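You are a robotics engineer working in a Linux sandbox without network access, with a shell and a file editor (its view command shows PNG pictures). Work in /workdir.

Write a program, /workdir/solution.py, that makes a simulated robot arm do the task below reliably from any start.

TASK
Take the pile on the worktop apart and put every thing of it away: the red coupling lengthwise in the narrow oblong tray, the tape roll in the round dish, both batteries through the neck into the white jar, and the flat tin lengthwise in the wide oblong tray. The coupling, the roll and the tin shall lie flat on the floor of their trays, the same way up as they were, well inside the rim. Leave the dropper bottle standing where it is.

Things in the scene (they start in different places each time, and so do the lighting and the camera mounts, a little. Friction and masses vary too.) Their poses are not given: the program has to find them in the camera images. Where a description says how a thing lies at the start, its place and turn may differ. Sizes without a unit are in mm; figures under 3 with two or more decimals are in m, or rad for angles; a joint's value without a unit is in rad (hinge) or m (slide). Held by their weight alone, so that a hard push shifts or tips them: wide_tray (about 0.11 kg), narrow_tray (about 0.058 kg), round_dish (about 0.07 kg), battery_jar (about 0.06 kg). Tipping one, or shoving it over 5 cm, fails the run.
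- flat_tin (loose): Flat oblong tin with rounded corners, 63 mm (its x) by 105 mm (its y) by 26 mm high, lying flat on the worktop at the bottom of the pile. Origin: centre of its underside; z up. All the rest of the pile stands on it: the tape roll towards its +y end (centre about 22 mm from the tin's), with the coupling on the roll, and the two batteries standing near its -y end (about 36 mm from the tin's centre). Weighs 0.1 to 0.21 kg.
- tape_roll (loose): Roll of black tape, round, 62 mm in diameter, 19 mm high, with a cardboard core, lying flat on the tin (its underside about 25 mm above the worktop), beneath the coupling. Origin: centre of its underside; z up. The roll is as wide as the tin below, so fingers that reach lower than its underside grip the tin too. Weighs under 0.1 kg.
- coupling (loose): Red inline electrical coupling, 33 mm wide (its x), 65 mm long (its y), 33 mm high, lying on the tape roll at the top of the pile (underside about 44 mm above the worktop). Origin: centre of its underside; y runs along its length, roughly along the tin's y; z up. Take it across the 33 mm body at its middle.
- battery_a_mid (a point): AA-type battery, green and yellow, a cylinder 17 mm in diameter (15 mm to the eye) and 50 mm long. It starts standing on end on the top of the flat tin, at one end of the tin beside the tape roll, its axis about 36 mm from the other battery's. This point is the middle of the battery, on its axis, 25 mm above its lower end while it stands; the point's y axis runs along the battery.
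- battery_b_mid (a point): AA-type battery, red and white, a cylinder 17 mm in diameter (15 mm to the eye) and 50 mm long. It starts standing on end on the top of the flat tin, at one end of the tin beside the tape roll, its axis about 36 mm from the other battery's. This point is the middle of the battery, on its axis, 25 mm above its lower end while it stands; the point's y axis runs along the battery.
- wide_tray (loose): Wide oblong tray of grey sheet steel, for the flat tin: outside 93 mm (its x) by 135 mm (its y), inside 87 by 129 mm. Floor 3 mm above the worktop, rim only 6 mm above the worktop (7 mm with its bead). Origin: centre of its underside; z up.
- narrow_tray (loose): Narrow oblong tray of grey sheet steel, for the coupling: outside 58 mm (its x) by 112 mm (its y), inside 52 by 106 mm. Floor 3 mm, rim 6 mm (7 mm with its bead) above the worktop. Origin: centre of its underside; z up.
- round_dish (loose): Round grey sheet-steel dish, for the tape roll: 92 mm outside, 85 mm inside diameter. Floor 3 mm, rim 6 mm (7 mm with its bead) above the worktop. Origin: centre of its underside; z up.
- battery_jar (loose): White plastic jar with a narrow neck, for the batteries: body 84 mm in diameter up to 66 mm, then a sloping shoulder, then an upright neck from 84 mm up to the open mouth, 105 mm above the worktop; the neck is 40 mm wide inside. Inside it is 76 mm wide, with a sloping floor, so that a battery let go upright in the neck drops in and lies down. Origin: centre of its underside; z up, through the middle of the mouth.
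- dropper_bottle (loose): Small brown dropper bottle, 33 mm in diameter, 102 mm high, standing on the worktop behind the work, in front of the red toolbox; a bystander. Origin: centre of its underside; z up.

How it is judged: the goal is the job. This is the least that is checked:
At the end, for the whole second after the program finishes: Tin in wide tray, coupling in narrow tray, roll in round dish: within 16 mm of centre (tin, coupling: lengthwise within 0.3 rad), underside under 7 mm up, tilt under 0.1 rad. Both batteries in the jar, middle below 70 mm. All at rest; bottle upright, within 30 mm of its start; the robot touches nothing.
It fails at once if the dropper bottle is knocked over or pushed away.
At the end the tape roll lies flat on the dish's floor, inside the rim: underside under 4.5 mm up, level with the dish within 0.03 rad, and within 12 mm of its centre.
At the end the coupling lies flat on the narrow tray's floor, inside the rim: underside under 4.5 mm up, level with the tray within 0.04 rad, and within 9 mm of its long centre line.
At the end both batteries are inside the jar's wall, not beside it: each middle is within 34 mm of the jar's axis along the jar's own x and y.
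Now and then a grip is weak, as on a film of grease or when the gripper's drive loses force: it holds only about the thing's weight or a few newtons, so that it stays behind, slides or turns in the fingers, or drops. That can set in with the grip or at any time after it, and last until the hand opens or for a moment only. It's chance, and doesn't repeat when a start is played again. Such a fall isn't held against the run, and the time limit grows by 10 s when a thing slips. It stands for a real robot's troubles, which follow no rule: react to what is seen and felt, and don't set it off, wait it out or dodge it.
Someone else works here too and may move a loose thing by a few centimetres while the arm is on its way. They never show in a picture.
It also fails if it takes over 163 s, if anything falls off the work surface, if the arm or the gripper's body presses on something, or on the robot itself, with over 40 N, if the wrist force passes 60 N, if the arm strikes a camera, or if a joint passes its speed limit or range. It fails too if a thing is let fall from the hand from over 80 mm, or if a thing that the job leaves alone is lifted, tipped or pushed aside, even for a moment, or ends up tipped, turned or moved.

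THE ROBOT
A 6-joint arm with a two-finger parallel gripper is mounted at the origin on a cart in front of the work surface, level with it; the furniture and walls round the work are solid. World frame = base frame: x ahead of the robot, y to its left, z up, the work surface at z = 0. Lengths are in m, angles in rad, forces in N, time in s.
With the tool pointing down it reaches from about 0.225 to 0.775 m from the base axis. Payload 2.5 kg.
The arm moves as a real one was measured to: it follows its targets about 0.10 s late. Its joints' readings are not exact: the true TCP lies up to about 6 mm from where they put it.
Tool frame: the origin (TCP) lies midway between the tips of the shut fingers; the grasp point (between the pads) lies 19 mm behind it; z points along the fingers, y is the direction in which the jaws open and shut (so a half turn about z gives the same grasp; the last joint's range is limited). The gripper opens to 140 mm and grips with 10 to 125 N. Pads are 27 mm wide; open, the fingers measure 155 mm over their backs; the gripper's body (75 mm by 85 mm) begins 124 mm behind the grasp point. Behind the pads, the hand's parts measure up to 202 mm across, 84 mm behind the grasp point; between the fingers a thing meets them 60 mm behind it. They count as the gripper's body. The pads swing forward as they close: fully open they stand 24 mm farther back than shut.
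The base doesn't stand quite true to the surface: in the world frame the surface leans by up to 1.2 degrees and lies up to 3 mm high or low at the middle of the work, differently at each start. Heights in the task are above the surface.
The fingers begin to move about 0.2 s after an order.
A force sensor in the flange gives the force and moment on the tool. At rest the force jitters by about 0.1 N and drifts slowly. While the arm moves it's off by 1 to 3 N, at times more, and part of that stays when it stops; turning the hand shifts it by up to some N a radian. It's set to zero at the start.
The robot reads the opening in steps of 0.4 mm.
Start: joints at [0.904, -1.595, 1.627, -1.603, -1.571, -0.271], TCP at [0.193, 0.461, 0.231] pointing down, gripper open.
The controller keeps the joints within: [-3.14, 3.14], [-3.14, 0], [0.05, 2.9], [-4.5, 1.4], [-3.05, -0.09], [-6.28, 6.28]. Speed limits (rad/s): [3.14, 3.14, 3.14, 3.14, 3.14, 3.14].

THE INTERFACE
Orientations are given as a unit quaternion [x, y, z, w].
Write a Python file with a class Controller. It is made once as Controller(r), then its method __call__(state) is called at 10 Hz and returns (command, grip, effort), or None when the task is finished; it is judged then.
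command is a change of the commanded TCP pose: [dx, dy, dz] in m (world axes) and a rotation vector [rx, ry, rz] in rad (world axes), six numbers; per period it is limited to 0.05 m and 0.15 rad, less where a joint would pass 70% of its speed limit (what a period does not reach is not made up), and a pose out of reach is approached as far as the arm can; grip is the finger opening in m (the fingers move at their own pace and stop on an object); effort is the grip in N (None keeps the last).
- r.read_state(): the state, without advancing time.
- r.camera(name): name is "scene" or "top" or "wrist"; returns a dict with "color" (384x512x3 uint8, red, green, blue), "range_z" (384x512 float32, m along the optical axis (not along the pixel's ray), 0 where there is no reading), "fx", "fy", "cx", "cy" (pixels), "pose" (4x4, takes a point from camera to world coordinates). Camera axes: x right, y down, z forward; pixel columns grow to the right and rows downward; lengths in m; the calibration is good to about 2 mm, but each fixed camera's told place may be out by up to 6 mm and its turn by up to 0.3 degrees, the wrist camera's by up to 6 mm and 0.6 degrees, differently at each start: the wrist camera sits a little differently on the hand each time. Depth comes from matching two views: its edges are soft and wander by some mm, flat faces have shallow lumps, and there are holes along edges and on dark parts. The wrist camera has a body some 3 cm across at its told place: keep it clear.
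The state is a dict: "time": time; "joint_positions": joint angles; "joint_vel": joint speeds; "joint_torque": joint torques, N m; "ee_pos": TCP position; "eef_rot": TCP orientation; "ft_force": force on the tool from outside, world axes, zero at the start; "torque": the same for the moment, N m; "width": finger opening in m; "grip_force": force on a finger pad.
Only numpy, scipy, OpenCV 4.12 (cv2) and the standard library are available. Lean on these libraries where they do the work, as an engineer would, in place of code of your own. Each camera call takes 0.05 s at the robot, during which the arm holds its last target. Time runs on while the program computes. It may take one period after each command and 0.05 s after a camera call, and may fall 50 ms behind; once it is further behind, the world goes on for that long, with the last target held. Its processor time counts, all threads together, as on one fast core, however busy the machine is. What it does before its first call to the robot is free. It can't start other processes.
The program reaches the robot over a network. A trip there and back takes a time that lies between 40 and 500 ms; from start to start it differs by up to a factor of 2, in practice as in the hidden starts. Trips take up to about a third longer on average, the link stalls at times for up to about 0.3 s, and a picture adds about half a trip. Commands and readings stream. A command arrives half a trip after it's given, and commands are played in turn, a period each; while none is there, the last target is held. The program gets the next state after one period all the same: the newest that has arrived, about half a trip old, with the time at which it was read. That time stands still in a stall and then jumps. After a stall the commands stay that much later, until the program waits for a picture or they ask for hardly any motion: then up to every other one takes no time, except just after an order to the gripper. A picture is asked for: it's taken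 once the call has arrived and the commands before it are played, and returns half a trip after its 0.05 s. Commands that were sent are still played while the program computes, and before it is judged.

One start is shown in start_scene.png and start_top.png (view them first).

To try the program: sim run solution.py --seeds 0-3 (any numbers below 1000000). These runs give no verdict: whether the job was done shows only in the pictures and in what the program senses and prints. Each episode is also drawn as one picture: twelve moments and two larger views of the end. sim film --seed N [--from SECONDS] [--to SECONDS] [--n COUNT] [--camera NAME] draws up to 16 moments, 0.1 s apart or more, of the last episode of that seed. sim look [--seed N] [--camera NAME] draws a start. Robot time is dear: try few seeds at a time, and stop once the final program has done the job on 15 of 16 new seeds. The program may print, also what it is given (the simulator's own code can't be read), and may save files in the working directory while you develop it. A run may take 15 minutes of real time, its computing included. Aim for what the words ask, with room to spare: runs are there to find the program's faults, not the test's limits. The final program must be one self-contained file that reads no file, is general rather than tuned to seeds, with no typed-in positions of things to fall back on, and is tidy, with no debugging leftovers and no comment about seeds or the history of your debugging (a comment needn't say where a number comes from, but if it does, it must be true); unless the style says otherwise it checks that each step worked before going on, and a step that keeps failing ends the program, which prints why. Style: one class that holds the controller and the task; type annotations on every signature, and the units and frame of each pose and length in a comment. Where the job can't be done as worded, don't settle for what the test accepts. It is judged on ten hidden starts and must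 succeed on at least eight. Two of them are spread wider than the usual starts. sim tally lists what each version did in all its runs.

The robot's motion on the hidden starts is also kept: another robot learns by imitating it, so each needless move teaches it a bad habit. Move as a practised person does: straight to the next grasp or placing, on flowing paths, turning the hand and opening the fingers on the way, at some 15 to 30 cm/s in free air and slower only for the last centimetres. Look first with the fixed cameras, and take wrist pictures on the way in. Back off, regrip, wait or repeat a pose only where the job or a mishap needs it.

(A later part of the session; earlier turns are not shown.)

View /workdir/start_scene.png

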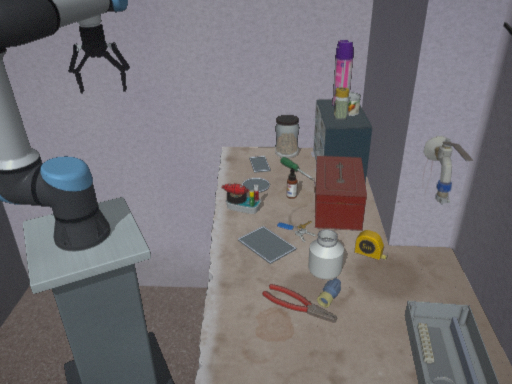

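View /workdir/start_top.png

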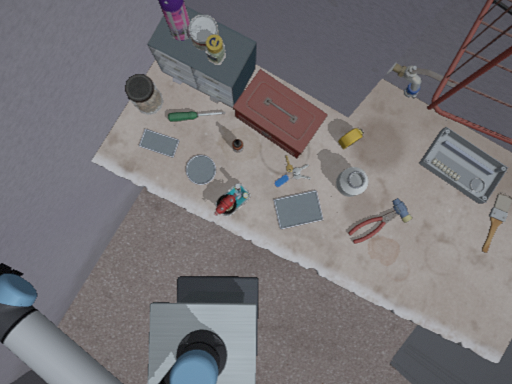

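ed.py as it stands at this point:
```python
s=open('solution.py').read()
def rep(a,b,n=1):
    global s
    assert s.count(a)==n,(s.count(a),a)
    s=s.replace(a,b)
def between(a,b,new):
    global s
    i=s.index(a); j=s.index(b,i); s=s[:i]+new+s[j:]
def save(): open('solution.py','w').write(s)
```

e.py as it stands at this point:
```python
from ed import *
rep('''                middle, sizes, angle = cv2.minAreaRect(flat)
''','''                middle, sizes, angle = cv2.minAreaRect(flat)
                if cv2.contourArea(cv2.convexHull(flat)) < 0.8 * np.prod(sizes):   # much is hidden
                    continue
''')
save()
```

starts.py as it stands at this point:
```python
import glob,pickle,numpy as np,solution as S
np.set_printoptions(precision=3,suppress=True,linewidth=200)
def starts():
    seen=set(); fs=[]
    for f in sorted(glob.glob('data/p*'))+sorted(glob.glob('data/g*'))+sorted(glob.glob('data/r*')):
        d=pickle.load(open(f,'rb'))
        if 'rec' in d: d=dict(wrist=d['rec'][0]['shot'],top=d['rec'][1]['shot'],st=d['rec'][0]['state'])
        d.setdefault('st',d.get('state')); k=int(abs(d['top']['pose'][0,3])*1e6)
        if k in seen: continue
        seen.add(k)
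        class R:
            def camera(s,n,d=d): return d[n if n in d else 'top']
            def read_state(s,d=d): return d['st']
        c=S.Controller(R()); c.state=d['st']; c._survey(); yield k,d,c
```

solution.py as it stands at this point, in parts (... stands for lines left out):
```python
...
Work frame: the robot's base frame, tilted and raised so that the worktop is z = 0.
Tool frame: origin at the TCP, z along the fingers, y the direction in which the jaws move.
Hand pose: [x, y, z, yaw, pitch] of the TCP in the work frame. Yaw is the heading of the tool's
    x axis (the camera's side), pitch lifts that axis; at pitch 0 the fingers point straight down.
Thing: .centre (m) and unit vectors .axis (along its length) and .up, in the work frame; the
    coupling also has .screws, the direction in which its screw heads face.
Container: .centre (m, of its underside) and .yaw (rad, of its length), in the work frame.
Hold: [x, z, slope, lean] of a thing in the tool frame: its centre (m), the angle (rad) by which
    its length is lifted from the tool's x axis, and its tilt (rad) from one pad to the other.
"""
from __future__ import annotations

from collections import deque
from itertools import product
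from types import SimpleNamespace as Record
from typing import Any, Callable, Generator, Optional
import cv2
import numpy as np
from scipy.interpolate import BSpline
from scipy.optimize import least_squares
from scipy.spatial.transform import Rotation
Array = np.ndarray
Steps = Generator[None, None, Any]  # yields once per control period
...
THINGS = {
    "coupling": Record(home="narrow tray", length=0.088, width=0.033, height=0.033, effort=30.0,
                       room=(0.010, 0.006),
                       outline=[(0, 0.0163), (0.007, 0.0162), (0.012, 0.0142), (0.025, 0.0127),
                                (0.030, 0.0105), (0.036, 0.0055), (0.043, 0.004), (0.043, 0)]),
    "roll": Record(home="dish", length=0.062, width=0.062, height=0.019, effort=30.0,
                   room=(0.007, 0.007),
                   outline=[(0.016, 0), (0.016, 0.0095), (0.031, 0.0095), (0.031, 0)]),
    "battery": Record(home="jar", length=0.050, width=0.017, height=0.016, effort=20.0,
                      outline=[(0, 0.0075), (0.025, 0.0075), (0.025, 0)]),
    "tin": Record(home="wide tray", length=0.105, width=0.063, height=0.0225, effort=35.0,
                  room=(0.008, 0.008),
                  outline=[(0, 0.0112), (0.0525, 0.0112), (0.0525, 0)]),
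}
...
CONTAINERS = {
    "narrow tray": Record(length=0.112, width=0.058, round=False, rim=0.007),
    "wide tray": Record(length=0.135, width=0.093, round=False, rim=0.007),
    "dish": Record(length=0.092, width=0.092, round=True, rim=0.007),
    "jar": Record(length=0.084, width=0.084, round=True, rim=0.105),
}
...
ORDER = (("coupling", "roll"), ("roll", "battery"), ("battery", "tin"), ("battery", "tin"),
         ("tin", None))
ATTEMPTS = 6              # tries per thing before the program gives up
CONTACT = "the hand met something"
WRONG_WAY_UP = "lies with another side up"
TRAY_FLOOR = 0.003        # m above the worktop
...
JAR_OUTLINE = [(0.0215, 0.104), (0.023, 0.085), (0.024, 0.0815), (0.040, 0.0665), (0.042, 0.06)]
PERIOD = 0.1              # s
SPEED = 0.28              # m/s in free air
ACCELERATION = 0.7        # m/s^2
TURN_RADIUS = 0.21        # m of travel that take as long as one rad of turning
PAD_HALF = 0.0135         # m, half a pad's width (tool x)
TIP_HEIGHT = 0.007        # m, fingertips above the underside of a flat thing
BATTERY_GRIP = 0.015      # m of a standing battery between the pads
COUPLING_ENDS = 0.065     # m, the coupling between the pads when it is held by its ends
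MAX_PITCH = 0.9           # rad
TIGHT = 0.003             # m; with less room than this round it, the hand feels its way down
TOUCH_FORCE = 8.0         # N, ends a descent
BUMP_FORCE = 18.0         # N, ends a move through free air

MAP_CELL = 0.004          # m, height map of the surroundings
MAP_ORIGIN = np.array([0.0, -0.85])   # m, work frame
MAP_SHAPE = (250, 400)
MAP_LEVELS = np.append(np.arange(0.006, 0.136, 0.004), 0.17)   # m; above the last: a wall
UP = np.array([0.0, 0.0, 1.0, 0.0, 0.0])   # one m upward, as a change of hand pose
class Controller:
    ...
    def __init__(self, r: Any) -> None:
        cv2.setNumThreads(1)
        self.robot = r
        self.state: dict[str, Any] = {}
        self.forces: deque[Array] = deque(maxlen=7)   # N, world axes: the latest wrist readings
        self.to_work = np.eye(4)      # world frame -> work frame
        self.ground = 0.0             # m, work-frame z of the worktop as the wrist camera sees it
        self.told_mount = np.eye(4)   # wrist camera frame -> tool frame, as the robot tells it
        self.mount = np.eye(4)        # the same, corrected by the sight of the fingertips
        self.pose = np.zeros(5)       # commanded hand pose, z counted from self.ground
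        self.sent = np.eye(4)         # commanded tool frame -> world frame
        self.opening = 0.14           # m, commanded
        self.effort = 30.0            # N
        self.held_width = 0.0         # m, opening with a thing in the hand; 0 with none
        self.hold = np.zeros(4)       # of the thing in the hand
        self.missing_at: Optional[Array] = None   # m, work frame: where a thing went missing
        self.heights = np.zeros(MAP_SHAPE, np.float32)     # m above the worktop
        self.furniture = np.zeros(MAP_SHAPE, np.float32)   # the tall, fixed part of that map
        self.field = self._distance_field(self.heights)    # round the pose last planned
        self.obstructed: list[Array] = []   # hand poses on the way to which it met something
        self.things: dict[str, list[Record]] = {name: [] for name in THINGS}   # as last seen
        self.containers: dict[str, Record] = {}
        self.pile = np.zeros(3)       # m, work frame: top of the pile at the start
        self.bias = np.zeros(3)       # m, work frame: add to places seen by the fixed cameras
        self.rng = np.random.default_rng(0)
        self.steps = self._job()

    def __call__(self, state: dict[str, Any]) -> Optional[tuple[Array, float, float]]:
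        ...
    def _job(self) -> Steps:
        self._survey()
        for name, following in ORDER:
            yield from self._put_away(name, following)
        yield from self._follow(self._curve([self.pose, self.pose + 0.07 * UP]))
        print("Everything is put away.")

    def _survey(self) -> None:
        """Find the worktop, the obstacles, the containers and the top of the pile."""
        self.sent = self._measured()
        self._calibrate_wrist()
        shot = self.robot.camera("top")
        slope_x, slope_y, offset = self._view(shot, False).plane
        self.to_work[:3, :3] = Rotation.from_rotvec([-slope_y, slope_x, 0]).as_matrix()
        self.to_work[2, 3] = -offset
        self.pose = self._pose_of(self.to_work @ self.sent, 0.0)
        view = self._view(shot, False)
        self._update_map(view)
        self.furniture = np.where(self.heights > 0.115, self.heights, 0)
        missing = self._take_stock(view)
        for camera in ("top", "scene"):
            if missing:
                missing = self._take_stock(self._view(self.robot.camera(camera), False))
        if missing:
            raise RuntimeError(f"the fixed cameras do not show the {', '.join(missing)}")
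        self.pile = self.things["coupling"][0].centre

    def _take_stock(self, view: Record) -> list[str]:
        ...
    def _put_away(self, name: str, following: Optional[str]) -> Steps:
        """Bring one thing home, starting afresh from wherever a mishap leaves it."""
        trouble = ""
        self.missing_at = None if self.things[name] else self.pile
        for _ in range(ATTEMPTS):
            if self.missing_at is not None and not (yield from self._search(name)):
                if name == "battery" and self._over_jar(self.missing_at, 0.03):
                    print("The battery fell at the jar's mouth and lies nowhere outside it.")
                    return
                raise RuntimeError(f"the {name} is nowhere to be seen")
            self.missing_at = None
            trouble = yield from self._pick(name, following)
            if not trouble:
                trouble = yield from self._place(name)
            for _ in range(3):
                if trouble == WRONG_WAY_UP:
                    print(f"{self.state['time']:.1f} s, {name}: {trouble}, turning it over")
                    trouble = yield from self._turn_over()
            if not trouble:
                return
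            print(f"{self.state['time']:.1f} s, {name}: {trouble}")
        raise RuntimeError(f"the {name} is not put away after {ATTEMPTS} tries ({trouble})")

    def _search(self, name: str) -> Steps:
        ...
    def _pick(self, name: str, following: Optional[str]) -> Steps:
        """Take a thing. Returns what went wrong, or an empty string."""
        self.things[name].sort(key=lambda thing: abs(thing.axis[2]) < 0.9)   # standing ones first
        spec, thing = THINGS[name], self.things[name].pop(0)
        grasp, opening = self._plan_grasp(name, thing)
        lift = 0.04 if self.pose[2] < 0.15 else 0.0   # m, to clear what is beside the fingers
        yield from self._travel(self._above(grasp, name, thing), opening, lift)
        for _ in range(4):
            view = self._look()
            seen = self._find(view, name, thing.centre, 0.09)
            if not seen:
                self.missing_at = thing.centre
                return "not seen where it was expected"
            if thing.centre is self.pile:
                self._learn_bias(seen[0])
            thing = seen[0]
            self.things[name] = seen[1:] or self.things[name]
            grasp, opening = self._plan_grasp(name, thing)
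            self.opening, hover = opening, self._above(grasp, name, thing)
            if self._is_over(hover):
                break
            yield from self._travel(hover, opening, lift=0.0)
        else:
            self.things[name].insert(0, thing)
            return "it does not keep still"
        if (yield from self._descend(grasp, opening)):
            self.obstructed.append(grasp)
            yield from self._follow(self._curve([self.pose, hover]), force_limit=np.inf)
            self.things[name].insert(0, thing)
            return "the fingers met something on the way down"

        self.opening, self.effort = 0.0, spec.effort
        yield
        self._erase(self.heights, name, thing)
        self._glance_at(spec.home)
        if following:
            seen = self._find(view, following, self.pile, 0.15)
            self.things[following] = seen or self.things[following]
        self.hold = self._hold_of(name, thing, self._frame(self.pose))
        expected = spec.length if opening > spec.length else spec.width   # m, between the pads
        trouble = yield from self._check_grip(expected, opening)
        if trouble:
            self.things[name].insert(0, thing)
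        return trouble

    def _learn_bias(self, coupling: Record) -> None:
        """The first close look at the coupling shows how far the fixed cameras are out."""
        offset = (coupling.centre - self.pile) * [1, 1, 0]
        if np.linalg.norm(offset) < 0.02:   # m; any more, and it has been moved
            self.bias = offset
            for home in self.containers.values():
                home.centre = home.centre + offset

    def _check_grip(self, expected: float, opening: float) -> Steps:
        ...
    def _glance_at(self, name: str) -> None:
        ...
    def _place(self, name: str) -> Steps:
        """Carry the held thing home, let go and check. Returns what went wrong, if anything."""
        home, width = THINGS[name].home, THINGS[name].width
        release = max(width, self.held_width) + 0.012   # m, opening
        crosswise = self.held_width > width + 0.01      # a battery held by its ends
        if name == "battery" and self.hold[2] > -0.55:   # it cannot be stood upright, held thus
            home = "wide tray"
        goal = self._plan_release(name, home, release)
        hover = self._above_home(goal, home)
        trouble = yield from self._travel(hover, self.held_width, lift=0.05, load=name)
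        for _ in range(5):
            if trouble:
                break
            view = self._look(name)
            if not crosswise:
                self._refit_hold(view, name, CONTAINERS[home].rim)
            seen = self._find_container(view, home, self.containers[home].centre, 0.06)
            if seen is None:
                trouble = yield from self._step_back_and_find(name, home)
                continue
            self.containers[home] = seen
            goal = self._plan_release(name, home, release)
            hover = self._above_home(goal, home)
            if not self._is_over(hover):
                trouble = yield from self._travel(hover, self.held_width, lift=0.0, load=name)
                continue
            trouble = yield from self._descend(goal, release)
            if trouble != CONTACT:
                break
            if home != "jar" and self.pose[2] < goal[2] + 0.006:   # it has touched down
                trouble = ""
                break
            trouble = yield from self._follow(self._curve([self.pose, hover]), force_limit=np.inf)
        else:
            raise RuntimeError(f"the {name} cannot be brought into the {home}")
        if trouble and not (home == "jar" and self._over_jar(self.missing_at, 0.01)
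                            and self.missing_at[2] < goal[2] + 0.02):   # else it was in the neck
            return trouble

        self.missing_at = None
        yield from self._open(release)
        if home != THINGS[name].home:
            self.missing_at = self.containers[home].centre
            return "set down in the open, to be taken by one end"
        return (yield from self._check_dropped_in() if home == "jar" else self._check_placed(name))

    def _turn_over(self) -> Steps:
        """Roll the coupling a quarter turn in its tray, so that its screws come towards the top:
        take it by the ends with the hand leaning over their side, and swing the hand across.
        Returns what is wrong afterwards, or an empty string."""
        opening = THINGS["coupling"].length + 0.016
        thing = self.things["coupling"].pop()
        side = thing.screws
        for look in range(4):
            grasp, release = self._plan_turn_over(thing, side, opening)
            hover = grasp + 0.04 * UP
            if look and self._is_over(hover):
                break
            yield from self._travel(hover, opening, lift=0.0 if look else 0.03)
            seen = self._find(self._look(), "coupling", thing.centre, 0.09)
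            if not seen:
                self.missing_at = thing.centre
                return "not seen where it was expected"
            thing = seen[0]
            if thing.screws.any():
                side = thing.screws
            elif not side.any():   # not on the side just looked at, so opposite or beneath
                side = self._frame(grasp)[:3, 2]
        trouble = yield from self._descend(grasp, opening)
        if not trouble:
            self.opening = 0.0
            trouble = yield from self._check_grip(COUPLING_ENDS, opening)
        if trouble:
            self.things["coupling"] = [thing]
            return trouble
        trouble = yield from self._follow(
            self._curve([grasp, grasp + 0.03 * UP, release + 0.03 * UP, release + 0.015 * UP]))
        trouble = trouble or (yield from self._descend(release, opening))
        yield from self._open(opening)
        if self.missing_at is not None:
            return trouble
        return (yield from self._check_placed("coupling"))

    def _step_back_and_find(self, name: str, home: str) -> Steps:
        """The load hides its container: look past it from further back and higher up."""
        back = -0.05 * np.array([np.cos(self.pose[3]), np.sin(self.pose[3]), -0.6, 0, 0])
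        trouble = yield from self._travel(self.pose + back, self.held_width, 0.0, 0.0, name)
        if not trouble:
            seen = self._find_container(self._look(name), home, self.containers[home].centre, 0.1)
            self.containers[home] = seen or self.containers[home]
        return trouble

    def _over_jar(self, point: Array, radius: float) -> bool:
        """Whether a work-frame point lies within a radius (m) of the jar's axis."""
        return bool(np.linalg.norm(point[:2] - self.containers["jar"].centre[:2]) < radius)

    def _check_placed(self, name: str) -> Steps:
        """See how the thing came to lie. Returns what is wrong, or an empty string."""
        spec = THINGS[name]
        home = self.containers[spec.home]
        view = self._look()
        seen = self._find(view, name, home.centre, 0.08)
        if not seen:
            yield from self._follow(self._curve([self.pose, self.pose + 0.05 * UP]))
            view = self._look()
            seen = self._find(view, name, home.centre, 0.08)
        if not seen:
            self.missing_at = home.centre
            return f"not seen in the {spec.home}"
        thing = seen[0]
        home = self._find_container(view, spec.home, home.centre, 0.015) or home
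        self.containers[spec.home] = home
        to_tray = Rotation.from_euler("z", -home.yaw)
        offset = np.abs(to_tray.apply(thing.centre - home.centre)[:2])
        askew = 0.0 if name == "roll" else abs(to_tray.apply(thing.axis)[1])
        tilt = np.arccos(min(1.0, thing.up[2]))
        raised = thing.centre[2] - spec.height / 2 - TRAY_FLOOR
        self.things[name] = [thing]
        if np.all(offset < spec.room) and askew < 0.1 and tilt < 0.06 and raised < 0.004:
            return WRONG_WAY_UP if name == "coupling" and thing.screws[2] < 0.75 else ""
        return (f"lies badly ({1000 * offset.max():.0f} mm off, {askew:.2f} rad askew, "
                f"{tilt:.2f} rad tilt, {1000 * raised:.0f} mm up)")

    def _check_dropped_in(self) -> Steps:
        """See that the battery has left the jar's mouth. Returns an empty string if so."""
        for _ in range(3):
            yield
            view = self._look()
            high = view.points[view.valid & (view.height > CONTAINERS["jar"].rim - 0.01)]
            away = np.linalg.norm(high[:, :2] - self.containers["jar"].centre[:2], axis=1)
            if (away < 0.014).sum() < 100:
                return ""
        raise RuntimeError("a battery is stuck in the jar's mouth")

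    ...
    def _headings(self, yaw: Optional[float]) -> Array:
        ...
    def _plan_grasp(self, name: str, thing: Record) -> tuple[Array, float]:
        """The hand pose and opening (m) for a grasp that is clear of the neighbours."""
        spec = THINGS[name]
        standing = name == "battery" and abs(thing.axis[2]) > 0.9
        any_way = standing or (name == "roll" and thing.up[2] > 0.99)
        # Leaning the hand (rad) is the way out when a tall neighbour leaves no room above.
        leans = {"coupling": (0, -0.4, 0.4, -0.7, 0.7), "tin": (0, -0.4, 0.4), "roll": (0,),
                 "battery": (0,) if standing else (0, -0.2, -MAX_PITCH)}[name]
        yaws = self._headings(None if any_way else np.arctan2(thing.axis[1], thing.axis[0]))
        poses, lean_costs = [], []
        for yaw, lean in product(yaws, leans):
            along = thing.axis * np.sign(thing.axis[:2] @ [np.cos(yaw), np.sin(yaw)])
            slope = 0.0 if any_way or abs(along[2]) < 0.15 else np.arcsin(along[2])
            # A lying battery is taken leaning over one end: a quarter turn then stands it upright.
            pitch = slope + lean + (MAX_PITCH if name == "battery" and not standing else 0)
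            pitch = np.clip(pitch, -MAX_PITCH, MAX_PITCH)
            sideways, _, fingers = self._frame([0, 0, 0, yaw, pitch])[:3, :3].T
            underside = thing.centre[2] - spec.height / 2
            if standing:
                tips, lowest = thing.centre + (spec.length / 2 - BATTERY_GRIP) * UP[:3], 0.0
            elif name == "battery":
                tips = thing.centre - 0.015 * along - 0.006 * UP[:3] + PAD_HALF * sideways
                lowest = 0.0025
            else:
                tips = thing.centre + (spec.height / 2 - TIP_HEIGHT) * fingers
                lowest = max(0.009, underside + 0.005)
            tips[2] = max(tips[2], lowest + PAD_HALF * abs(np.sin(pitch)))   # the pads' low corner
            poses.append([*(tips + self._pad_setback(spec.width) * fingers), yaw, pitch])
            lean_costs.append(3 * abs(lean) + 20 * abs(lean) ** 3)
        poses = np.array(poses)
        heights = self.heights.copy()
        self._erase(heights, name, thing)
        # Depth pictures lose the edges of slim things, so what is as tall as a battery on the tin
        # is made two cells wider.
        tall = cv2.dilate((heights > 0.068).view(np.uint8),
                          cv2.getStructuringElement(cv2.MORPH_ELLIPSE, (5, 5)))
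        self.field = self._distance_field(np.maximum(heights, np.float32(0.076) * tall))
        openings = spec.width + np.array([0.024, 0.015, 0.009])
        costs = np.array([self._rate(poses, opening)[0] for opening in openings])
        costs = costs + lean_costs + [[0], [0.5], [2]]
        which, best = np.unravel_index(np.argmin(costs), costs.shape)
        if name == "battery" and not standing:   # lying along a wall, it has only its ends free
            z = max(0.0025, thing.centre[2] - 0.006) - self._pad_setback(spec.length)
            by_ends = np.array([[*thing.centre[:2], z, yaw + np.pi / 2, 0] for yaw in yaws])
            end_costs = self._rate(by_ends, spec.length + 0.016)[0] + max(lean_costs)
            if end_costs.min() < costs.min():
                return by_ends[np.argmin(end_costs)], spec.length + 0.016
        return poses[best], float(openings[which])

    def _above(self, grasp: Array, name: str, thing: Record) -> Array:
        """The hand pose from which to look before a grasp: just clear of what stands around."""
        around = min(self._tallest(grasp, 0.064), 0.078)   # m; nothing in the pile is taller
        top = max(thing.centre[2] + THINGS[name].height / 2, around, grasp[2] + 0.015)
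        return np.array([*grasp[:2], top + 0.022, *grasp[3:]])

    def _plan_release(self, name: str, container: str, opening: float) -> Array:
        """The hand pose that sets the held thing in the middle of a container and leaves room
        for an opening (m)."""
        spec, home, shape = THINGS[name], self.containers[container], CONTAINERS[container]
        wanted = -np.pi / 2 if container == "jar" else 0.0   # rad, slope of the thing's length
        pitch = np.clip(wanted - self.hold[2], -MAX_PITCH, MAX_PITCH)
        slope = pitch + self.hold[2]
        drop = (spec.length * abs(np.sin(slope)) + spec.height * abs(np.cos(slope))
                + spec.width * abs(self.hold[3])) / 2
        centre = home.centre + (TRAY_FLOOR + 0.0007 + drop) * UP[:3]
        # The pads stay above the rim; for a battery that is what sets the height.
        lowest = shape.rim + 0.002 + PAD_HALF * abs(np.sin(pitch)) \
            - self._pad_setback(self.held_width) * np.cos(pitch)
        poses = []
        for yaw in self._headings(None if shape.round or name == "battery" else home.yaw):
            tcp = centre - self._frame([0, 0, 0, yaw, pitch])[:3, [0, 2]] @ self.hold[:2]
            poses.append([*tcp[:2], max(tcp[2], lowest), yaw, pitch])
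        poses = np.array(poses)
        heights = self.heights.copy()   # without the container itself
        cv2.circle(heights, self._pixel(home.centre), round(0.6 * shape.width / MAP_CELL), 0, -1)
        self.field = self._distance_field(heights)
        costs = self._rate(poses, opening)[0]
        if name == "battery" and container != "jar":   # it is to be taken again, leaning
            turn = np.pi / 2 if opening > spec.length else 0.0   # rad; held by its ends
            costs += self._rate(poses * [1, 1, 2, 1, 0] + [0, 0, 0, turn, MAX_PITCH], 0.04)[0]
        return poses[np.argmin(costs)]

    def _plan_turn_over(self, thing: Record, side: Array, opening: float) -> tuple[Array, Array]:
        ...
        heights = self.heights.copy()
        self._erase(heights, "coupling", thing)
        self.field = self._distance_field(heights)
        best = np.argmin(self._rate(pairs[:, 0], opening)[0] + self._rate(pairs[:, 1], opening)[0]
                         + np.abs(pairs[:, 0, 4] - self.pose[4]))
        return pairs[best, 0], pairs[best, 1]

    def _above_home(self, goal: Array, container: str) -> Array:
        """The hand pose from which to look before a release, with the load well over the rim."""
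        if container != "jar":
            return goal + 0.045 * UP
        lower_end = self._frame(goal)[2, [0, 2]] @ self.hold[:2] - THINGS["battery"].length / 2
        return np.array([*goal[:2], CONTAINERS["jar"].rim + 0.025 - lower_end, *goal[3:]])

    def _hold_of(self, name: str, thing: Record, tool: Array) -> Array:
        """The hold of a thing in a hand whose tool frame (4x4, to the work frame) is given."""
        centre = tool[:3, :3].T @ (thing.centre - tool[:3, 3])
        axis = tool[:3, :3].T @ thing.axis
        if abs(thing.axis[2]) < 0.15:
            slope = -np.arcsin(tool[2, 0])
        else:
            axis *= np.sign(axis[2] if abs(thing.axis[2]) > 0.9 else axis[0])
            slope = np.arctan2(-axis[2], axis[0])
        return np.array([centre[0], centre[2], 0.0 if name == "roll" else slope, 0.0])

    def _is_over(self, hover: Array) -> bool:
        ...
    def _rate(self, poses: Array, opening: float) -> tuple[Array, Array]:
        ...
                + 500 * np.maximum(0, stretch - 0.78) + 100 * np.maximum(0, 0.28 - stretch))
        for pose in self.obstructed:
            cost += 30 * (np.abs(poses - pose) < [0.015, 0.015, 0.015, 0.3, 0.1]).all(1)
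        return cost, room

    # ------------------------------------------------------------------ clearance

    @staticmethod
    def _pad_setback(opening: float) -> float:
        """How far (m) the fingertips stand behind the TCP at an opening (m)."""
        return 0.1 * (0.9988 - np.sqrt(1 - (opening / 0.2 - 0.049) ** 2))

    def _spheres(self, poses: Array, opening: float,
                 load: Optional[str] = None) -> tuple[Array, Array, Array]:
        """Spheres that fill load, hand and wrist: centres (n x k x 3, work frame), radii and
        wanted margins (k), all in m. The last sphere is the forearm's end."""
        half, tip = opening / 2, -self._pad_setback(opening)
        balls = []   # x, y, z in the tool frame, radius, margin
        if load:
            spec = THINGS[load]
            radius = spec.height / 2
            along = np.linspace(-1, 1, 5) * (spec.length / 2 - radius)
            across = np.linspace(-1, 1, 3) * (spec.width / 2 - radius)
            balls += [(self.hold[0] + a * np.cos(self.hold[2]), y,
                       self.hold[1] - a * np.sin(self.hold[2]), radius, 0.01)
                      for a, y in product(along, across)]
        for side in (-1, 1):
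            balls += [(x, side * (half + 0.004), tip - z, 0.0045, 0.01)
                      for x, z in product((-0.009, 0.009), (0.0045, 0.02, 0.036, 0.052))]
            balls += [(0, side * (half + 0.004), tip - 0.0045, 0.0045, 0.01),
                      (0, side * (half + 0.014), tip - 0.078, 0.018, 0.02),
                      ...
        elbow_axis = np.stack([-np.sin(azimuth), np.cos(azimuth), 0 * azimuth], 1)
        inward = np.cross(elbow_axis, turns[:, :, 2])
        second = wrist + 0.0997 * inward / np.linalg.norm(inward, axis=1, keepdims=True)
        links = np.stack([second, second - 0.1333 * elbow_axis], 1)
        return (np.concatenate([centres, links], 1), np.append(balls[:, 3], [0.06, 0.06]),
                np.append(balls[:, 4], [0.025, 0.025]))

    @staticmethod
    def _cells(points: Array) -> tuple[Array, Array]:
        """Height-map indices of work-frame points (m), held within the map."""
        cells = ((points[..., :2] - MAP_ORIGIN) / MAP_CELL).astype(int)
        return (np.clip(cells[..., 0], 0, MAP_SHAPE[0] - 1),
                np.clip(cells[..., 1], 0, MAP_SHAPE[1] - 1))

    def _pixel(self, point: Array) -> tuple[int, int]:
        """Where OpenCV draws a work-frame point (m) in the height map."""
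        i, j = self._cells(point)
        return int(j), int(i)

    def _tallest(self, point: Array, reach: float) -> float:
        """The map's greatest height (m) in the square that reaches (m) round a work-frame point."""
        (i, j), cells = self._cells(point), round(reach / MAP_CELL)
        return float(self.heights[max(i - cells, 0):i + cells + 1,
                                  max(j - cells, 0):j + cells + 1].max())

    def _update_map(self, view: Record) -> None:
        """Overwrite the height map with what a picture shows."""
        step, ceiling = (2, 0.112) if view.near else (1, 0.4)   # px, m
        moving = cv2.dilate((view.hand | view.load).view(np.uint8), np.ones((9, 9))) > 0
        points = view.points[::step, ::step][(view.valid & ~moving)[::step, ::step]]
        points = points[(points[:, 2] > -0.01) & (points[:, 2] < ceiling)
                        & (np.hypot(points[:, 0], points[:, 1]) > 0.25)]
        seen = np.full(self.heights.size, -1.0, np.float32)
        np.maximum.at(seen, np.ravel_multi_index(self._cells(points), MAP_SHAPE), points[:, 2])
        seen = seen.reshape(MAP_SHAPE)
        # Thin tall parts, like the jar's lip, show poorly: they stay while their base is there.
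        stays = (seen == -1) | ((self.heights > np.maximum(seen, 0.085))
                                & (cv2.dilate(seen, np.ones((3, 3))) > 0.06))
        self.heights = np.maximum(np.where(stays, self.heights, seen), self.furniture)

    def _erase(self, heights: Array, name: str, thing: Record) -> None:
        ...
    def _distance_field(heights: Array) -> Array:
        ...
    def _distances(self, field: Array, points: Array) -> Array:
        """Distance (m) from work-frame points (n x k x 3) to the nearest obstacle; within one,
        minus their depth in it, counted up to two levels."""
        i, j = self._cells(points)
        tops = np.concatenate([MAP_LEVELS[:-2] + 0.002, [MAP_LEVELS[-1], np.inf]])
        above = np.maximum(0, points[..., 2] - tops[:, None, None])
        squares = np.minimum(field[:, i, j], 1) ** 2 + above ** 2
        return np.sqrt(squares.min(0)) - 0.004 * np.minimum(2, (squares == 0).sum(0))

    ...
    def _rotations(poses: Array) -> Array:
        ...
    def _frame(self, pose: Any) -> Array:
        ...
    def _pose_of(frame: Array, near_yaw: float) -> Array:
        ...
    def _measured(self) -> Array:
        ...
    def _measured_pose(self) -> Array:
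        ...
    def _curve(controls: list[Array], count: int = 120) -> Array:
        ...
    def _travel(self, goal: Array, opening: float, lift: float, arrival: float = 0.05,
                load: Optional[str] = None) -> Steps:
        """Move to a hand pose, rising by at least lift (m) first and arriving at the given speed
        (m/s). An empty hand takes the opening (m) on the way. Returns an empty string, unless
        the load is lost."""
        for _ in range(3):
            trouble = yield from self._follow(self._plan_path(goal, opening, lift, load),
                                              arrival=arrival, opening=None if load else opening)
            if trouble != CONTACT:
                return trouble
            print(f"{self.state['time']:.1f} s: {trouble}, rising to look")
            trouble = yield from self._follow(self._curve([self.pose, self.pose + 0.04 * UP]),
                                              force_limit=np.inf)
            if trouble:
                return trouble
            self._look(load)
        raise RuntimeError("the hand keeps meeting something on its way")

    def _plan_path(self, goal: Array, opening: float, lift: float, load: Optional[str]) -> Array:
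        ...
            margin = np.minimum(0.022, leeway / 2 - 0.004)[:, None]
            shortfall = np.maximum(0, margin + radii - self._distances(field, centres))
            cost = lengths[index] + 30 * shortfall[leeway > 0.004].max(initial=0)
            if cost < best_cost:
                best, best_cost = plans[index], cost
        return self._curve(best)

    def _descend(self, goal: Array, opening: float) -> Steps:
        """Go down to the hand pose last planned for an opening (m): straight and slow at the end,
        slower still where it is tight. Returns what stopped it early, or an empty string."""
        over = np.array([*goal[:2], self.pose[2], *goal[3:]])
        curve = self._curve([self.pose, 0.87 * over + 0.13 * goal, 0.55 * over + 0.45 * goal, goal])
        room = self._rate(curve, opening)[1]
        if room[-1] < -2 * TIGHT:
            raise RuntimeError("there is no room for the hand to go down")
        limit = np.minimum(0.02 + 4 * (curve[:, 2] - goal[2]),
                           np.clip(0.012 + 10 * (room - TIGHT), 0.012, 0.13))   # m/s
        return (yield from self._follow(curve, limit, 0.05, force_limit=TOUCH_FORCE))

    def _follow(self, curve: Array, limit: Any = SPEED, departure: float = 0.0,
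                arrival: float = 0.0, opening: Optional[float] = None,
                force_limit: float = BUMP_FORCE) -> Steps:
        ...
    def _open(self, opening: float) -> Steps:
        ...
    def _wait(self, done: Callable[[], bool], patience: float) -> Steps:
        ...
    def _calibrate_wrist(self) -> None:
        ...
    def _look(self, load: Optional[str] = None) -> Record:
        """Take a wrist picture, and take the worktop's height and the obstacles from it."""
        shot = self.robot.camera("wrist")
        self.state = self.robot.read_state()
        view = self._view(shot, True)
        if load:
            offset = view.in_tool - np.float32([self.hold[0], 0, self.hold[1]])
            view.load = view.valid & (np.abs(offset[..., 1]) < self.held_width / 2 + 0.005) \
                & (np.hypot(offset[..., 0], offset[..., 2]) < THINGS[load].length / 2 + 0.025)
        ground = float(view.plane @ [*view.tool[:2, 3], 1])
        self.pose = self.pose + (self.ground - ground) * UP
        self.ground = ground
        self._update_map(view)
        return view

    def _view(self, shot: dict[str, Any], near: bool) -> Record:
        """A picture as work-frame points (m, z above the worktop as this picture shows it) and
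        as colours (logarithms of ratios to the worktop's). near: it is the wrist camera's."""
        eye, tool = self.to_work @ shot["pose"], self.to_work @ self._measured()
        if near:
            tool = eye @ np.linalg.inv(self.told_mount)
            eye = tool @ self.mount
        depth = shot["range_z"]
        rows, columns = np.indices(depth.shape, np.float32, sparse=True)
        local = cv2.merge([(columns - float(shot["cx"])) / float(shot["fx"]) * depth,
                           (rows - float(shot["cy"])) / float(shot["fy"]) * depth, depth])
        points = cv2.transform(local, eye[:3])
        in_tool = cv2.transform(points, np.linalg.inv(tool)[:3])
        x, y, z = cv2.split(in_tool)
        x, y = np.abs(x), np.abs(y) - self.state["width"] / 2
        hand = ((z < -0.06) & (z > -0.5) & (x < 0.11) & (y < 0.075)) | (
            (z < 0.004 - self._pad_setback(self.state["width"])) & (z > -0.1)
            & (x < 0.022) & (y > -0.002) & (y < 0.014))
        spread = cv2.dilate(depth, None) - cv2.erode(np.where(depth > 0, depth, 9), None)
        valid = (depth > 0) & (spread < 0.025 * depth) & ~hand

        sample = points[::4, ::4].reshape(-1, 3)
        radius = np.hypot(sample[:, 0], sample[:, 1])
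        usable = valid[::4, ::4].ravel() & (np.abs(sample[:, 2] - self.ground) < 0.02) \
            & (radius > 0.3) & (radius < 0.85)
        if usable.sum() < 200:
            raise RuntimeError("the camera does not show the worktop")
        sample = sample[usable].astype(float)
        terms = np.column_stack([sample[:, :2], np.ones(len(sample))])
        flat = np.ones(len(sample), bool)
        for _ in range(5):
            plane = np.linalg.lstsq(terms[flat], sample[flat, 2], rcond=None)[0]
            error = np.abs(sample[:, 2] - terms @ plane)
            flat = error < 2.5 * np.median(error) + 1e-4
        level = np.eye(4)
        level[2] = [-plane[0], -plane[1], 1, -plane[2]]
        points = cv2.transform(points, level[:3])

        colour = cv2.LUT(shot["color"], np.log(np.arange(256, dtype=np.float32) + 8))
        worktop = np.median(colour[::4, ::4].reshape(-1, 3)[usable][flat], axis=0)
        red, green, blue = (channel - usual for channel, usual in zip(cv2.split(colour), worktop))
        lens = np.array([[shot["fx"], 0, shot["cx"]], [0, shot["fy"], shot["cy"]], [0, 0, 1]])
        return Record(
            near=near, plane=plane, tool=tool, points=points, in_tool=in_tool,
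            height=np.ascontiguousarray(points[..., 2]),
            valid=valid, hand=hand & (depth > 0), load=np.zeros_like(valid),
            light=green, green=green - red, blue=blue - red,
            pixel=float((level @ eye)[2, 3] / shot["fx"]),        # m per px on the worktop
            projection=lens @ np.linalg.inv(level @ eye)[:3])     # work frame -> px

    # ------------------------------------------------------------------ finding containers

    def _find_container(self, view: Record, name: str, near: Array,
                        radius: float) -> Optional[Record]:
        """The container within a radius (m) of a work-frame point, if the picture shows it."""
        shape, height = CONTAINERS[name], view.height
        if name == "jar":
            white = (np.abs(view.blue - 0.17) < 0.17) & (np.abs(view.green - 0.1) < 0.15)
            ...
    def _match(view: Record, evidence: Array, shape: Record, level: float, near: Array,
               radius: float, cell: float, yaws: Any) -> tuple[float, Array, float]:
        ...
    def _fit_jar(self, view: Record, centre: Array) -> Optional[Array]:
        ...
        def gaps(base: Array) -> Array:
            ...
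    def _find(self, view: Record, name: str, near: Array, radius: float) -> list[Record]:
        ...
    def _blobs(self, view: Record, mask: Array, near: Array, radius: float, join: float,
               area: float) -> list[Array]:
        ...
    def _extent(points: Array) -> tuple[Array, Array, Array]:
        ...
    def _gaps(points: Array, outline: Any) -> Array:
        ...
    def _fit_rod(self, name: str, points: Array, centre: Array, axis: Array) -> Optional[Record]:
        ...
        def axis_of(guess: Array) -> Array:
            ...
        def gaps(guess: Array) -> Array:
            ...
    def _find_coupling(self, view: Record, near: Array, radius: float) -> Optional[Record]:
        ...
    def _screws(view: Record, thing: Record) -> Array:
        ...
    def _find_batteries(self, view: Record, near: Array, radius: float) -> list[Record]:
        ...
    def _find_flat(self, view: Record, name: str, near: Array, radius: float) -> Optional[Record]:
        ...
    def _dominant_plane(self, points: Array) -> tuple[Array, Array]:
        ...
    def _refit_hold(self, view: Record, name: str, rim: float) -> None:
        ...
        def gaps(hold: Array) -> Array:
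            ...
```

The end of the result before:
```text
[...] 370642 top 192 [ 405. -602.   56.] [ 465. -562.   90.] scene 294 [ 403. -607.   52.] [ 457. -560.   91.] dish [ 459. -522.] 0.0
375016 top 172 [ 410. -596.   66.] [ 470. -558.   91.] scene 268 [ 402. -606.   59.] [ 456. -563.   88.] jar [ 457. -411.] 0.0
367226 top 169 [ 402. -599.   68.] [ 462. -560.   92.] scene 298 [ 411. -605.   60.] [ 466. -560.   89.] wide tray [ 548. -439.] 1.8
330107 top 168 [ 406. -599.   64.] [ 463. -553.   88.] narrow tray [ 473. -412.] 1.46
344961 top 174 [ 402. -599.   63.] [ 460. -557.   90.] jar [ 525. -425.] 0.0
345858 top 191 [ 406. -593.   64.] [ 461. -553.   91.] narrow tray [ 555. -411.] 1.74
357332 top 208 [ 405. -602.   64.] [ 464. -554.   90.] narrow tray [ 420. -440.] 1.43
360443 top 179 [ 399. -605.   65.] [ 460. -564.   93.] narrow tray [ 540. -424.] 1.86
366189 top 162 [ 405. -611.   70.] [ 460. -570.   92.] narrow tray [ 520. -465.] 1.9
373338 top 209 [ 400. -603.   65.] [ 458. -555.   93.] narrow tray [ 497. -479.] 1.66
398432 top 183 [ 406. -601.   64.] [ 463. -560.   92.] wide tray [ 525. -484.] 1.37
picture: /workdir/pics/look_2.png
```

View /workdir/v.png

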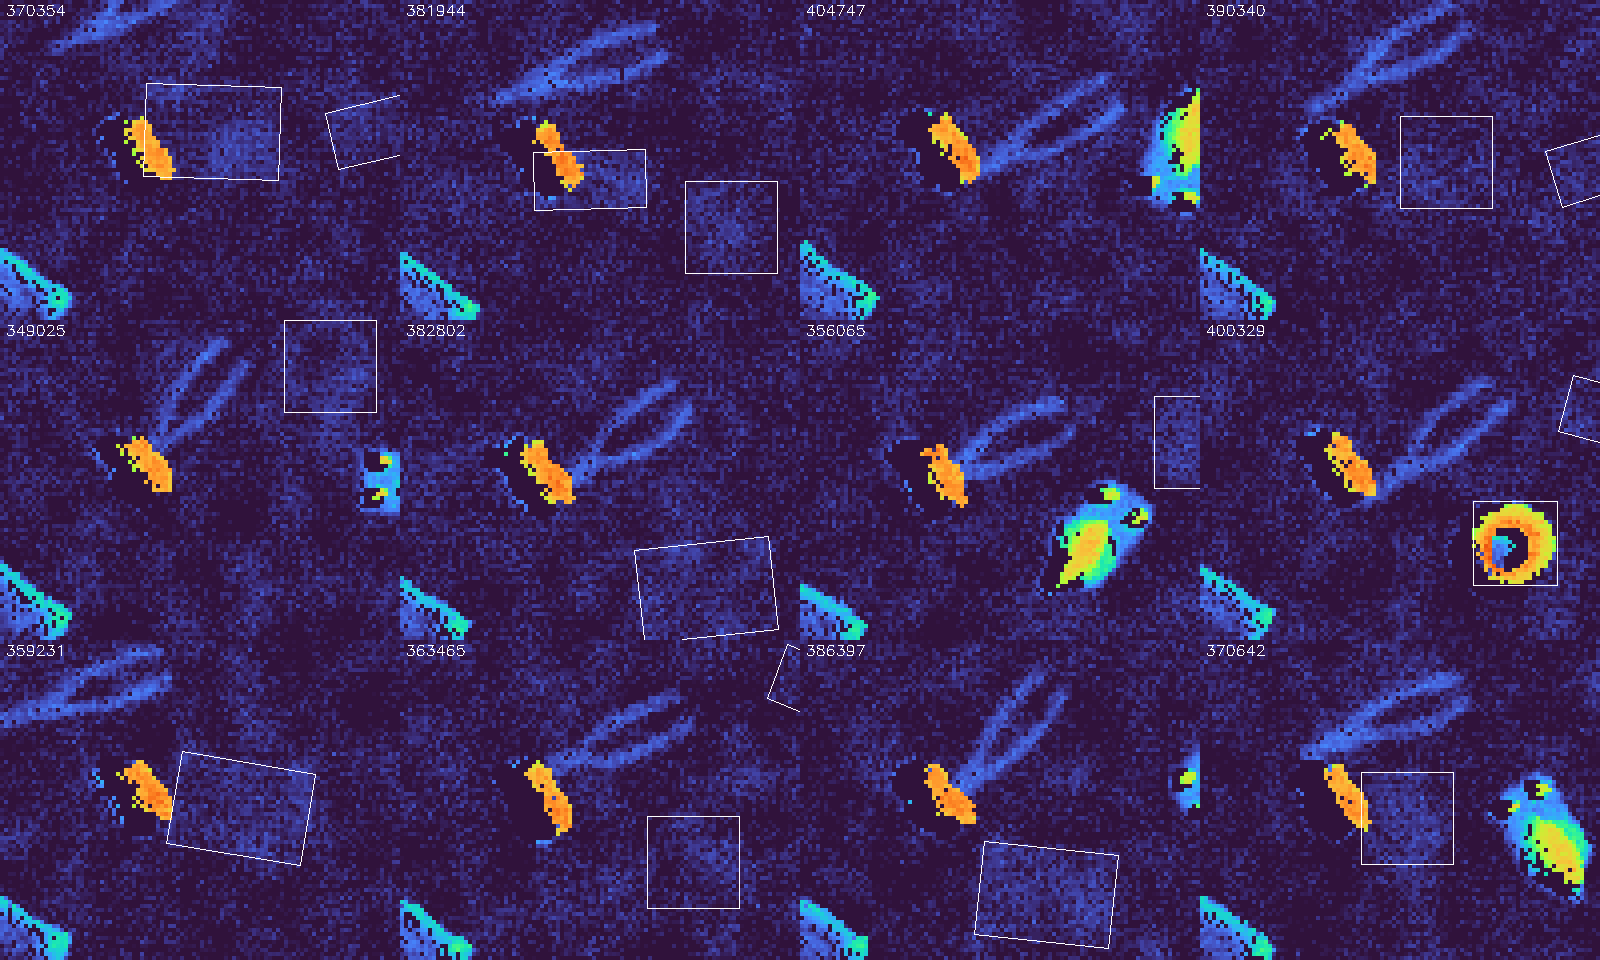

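```bash
cd /workdir && cp solution.py s_before.py && cat > e.py <<'E'
from ed import *
rep('''Hold: [x, z,''','''Overhang: a box in mid-air, with .centre (m), .axes (rows) and .half (its half sizes along them,
    m), in the work frame.
Hold: [x, z,''')
rep('''TOUCH_FORCE =''','''SKIM = 0.008              # m above its goal, at which the hand slides in under an overhang
TOUCH_FORCE =''')
rep('''        self.field = self._distance_field(self.heights)    # round''','''        self.overhangs: list[Record] = []                  # these are left out of the map
        self.field = self._distance_field(self.heights)    # round''')
rep('''        yield from self._follow(self._curve([self.pose, self.pose + 0.07 * UP]))
''','''        yield from self._rise(0.07)
''')
rep('''        missing = self._take_stock(view)
        for camera in ("top", "scene"):
            if missing:
                missing = self._take_stock(self._view(self.robot.camera(camera), False))
''','''        side_view = self._view(self.robot.camera("scene"), False)
        self._find_overhangs(side_view)
        missing = (self._take_stock(view)
                   and self._take_stock(self._view(self.robot.camera("top"), False))
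                   and self._take_stock(side_view))
''')
rep('''            for home in self.containers.values():
                home.centre = home.centre + offset
''','''            for seen in [*self.containers.values(), *self.overhangs]:
                seen.centre = seen.centre + offset
''')
rep('self._above(grasp, name, thing)','self._above(grasp, opening, name, thing)',2)
rep('''    def _above(self, grasp: Array, name: str, thing: Record) -> Array:
        """The hand pose from which to look before a grasp: just clear of what stands around."""
''','''    def _above(self, grasp: Array, opening: float, name: str, thing: Record) -> Array:
        """The hand pose from which to look before a grasp at an opening (m): just clear of what
        stands around."""
''')
rep('''        return np.array([*grasp[:2], top + 0.022, *grasp[3:]])
''','''        return np.array([*grasp[:2], top + 0.022, *grasp[3:]]) + self._way_out(grasp, opening)[0]
''')
rep('''            yield from self._follow(self._curve([self.pose, hover]), force_limit=np.inf)
            self.things''','''            yield from self._rise(hover[2] - self.pose[2], force_limit=np.inf)
            self.things''')
rep('''            trouble = yield from self._follow(self._curve([self.pose, hover]), force_limit=np.inf)
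''','''            trouble = yield from self._rise(hover[2] - self.pose[2], name, force_limit=np.inf)
''')
rep('self._above_home(goal, home)','self._above_home(goal, release, name, home)',2)
rep('''    def _above_home(self, goal: Array, container: str) -> Array:
        """The hand pose from which to look before a release, with the load well over the rim."""
        if container != "jar":
            return goal + 0.045 * UP
''','''    def _above_home(self, goal: Array, opening: float, name: str, container: str) -> Array:
        """The hand pose from which to look before a release to an opening (m), with the load
        well over the rim."""
        if container != "jar":
            return goal + 0.045 * UP + self._way_out(goal, opening, name)[0]
''')
rep('self._descend(goal, release)','self._descend(goal, release, name)')
rep('''            hover = grasp + 0.04 * UP
''','''            hover = grasp + 0.04 * UP + self._way_out(grasp, opening)[0]
''')
between('''        view = self._look()
        seen = self._find(view, name, home.centre, 0.08)
''','''        thing = seen[0]
        home =''','''        for look in range(4):
            if look == 1:
                yield from self._rise(0.05)
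            elif look:   # something may hang over it
                yield from self._step_back(0.08)
            view = self._look()
            seen = self._find(view, name, home.centre, 0.08)
            if seen:
                break
        else:
            self.missing_at = home.centre
            return f"not seen in the {spec.home}"
''')
between('''    def _step_back_and_find(''','''    def _over_jar(''','''    def _step_back(self, distance: float, load: Optional[str] = None) -> Steps:
        """Go back by a distance (m), and up, for a better view. Returns as _travel does."""
        back = -distance * np.array([np.cos(self.pose[3]), np.sin(self.pose[3]), -0.6, 0, 0])
        opening = self.held_width or self.opening
        return (yield from self._travel(self.pose + back, opening, 0.0, 0.0, load))

''')
rep('''        for _ in range(5):
            if trouble:
                break
            view = self._look(name)''','''        stepped_back = False
        for _ in range(6):
            if trouble:
                break
            view = self._look(name)''')
rep('''            seen = self._find_container(view, home, self.containers[home].centre, 0.06)
            if seen is None:
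                trouble = yield from self._step_back_and_find(name, home)
                continue
''','''            seen = self._find_container(view, home, self.containers[home].centre,
                                        0.1 if stepped_back else 0.06)
            stepped_back = seen is None
            if stepped_back:   # the load hides its container
                trouble = yield from self._step_back(0.05, name)
                continue
''')
# leaning for the sake of the release
rep('''                 "battery": (0,) if standing else (0, -0.2, -MAX_PITCH)}[name]
''','''                 "battery": (0,) if standing else (0, -0.2, -MAX_PITCH)}[name]
        needed = self._lean_for_release(name)
        leans = (needed,) if needed else leans
''')
rep('''    def _above(self''','''    def _lean_for_release(self, name: str) -> float:
        """The least lean (rad) with which the hand clears what hangs over a thing's container."""
        spec = THINGS[name]
        home, shape = self.containers[spec.home], CONTAINERS[spec.home]
        gaps = {}
        for lean in (0.0, 0.35, 0.55, 0.75):
            z = shape.rim + PAD_HALF * np.sin(lean)
            gaps[lean] = max(
                self._way_out(np.array([*home.centre[:2], z, yaw, lean]), spec.width + 0.012)[1]
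                for yaw in self._headings(None if shape.round else home.yaw)[::1 + 2 * shape.round])
            if name == "battery" or gaps[lean] > 0.01:
                return lean
        return max(gaps, key=gaps.get)

    def _above(self''')
rep('''        costs = self._rate(poses, opening)[0]
        if name == "battery" and''','''        costs = self._rate(poses, opening)[0]
        for index, pose in enumerate(poses):   # under an overhang the camera's side should lead
            out, gap = self._way_out(pose, opening, name)
            forward = out[:2] @ [np.cos(pose[3]), np.sin(pose[3])]
            costs[index] += 500 * max(0, 0.01 - gap) + 200 * max(0, forward - 0.01)
        if name == "battery" and''')
rep('''0.0 if name == "roll" else slope, 0.0])''','''slope, 0.0])''')
rep('''        points = points[(points[:, 2] > -0.01) & (points[:, 2] < ceiling)
                        & (np.hypot(points[:, 0], points[:, 1]) > 0.25)]
''','''        points = points[(points[:, 2] > -0.01) & (points[:, 2] < ceiling)
                        & (np.hypot(points[:, 0], points[:, 1]) > 0.25)]
        points[self._overhang_distances(points) < 0.015, 2] = 0
''')
rep('''        return np.sqrt(squares.min(0)) - 0.004 * np.minimum(2, (squares == 0).sum(0))
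''','''        return np.minimum(np.sqrt(squares.min(0)) - 0.004 * np.minimum(2, (squares == 0).sum(0)),
                          self._overhang_distances(points))

    def _overhang_distances(self, points: Array, rising: bool = False) -> Array:
        """Distance (m) from work-frame points (m) to the nearest overhang, negative within it.
        rising: the least distance as the points go straight up."""
        nearest = np.ones(points.shape[:-1])
        for box in self.overhangs:
            local = (points - box.centre) @ box.axes.T
            if rising:
                local[..., 2] = np.maximum(local[..., 2], 0)
            beyond = np.abs(local) - box.half
            nearest = np.minimum(nearest, np.linalg.norm(np.maximum(beyond, 0), axis=-1)
                                 + np.minimum(beyond.max(-1), 0))
        return nearest

    def _way_out(self, pose: Array, opening: float,
                 load: Optional[str] = None) -> tuple[Array, float]:
        """The level shift of a hand pose along its heading after which hand and load can rise
        past every overhang (mostly zero), and the hand's least gap (m) to them on the way."""
        heading = np.array([np.cos(pose[3]), np.sin(pose[3]), 0, 0, 0])
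        ways = []
        for sense in (-1, 1):
            shifts = sense * np.arange(0, 0.2, 0.005)[:, None] * heading
            centres, radii, _ = self._spheres(pose[None], opening, load)
            free = self._overhang_distances(centres + shifts[:, None, :3], True) - radii > 0.015
            shifts = shifts[:1 + np.argmax(free.all(1))]
            centres, radii, _ = self._spheres(pose[None], opening)
            gaps = self._overhang_distances(centres + shifts[:, None, :3]) - radii
            ways.append((shifts[-1], float(gaps.min()) if free.all(1).any() else -1.0))
        return max(ways, key=lambda way: way[1] - 0.1 * np.linalg.norm(way[0]))
''')
rep('''        for _ in range(3):
            trouble = yield from self._follow(self._plan_path(goal, opening, lift, load),
                                              arrival=arrival, opening=None if load else opening)
''','''        for _ in range(3):
            trouble = ""
            if self.pose[2] < 0.04:
                trouble = yield from self._rise(0.0, load)
            trouble = trouble or (yield from self._follow(
                self._plan_path(goal, opening, lift, load), arrival=arrival,
                opening=None if load else opening))
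''')
rep('''            trouble = yield from self._follow(self._curve([self.pose, self.pose + 0.04 * UP]),
                                              force_limit=np.inf)
''','''            trouble = yield from self._rise(0.04, load, force_limit=np.inf)
''')
rep('''    def _descend(self, goal: Array, opening: float) -> Steps:''','''    @staticmethod
    def _underpass(pose: Array, out: Array) -> list[Array]:
        """Hand poses that steer from a hand pose over the rim and along its way out."""
        return [pose] + [pose + SKIM * UP + share * out for share in (0, 0.1, 0.6, 1, 1)]

    def _rise(self, height: float, load: Optional[str] = None,
              force_limit: float = BUMP_FORCE) -> Steps:
        """Come out from under any overhang and go up by a height (m), watching the force (N).
        Returns what stopped it early, or an empty string."""
        out = self._way_out(self.pose, self.held_width or self.opening, load)[0]
        if not (out.any() or height):
            return ""
        controls = self._underpass(self.pose, out) if out.any() else [self.pose]
        curve = self._curve(controls + [self.pose + out + max(height, 2 * SKIM) * UP])
        return (yield from self._follow(curve, 0.15 if out.any() else SPEED,
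                                        arrival=0.0 if height else 0.05, force_limit=force_limit))

    def _descend(self, goal: Array, opening: float, load: Optional[str] = None) -> Steps:''')
rep('''        curve = self._curve([self.pose, 0.87 * over + 0.13 * goal, 0.55 * over + 0.45 * goal, goal])
''','''        out = self._way_out(goal, opening, load)[0]
        curve = self._curve([self.pose, 0.87 * over + 0.13 * goal + out] + (
            self._underpass(goal, out)[::-1] if out.any() else [0.55 * over + 0.45 * goal, goal]))
''')
rep('''0.02 + 4 * (curve[:, 2] - goal[2]),''','''0.02 + 4 * np.linalg.norm((curve - goal)[:, :3], axis=1),''')
rep('''THINGS[load].length / 2 + 0.025)
''','''THINGS[load].length / 2 + 0.025)
            view.load[view.load] = self._overhang_distances(view.points[view.load]) > 0.007
''')
rep('''    # ------------------------------------------------------------------ finding containers
''','''    def _find_overhangs(self, view: Record) -> None:
        """Move from the map to the overhangs whatever a side view shows the worktop beneath."""
        high = (self.heights > 0.045) & (cv2.dilate(self.furniture, np.ones((7, 7))) == 0)
        count, labels = cv2.connectedComponents(cv2.dilate(high.view(np.uint8), np.ones((3, 3))))
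        points = view.points[view.valid]
        point_labels = labels[self._cells(points)]
        for label in range(1, count):
            z = points[point_labels == label, 2]
            beneath, between, body = np.histogram(z, [-0.015, 0.015, 0.04, 0.13])[0]
            cells = np.argwhere(high & (labels == label))
            if min(beneath, body, 4 * len(cells)) > max(40, 8 * between):
                middle, directions, sizes = self._extent(MAP_ORIGIN + (cells + 0.5) * MAP_CELL)
                bottom, top = np.percentile(z[z > 0.04], [1, 100])
                axes = np.eye(3)
                axes[:2, :2] = directions
                self.overhangs.append(Record(   # depth pictures lose some mm round its edge
                    centre=np.array([*middle, (top + bottom) / 2]), axes=axes,
                    half=np.array([*sizes / 2 + 0.005, (top - bottom) / 2 + 0.002])))
                self.heights[labels == label] = 0

    # ------------------------------------------------------------------ finding containers
''')
save()
E
python3 e.py; awk 'length>100' solution.py; cat > off16.py <<'E'
from starts import *
import time
for k,d,c in starts():
    if 'scene' not in d: continue
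    t=time.time(); L={n:c._lean_for_release(n) for n in S.THINGS}
    print(k,[((b.centre*1e3).round(),(b.half*1e3).round(),b.axes[0].round(2)) for b in c.overhangs],list(L.values()),round(time.time()-t,3))
E
python3 off16.py
```

```text
370354 [(array([ 430., -582.,   76.]), array([39., 20., 17.]), array([-0.84, -0.55,  0.  ]))] [0.0, 0.0, 0.0, 0.35] 0.017
381944 [(array([ 435., -571.,   76.]), array([40., 18., 16.]), array([-0.86, -0.52,  0.  ]))] [0.35, 0.0, 0.0, 0.0] 0.016
404747 [(array([ 429., -574.,   75.]), array([39., 20., 18.]), array([-0.84, -0.54,  0.  ]))] [0.0, 0.0, 0.0, 0.0] 0.013
390340 [(array([ 435., -577.,   75.]), array([39., 22., 18.]), array([-0.83, -0.55,  0.  ]))] [0.0, 0.0, 0.0, 0.0] 0.014
349025 [(array([ 424., -581.,   71.]), array([37., 19., 21.]), array([-0.75, -0.66,  0.  ]))] [0.0, 0.0, 0.0, 0.0] 0.013
382802 [(array([ 434., -582.,   73.]), array([40., 21., 18.]), array([-0.81, -0.59,  0.  ]))] [0.0, 0.0, 0.0, 0.0] 0.013
356065 [(array([ 437., -584.,   74.]), array([37., 21., 20.]), array([-0.88, -0.47,  0.  ]))] [0.0, 0.0, 0.0, 0.0] 0.013
400329 [(array([ 427., -580.,   71.]), array([40., 20., 20.]), array([-0.83, -0.56,  0.  ]))] [0.0, 0.0, 0.0, 0.0] 0.013
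359231 [(array([ 433., -582.,   70.]), array([37., 21., 21.]), array([-0.8 , -0.59,  0.  ]))] [0.0, 0.0, 0.0, 0.0] 0.013
363465 [(array([ 437., -578.,   75.]), array([41., 17., 16.]), array([-0.88, -0.47,  0.  ]))] [0.0, 0.0, 0.0, 0.0] 0.013
386397 [(array([ 437., -583.,   77.]), array([40., 20., 16.]), array([-0.78, -0.63,  0.  ]))] [0.0, 0.0, 0.0, 0.0] 0.013
370642 [(array([ 437., -580.,   72.]), array([40., 17., 22.]), array([-0.86, -0.51,  0.  ]))] [0.0, 0.0, 0.0, 0.0] 0.013
375016 [(array([ 439., -578.,   74.]), array([39., 19., 16.]), array([-0.92, -0.4 ,  0.  ]))] [0.0, 0.0, 0.0, 0.0] 0.013
367226 [(array([ 432., -580.,   75.]), array([40., 17., 18.]), array([-0.86, -0.52,  0.  ]))] [0.0, 0.0, 0.0, 0.0] 0.013
```

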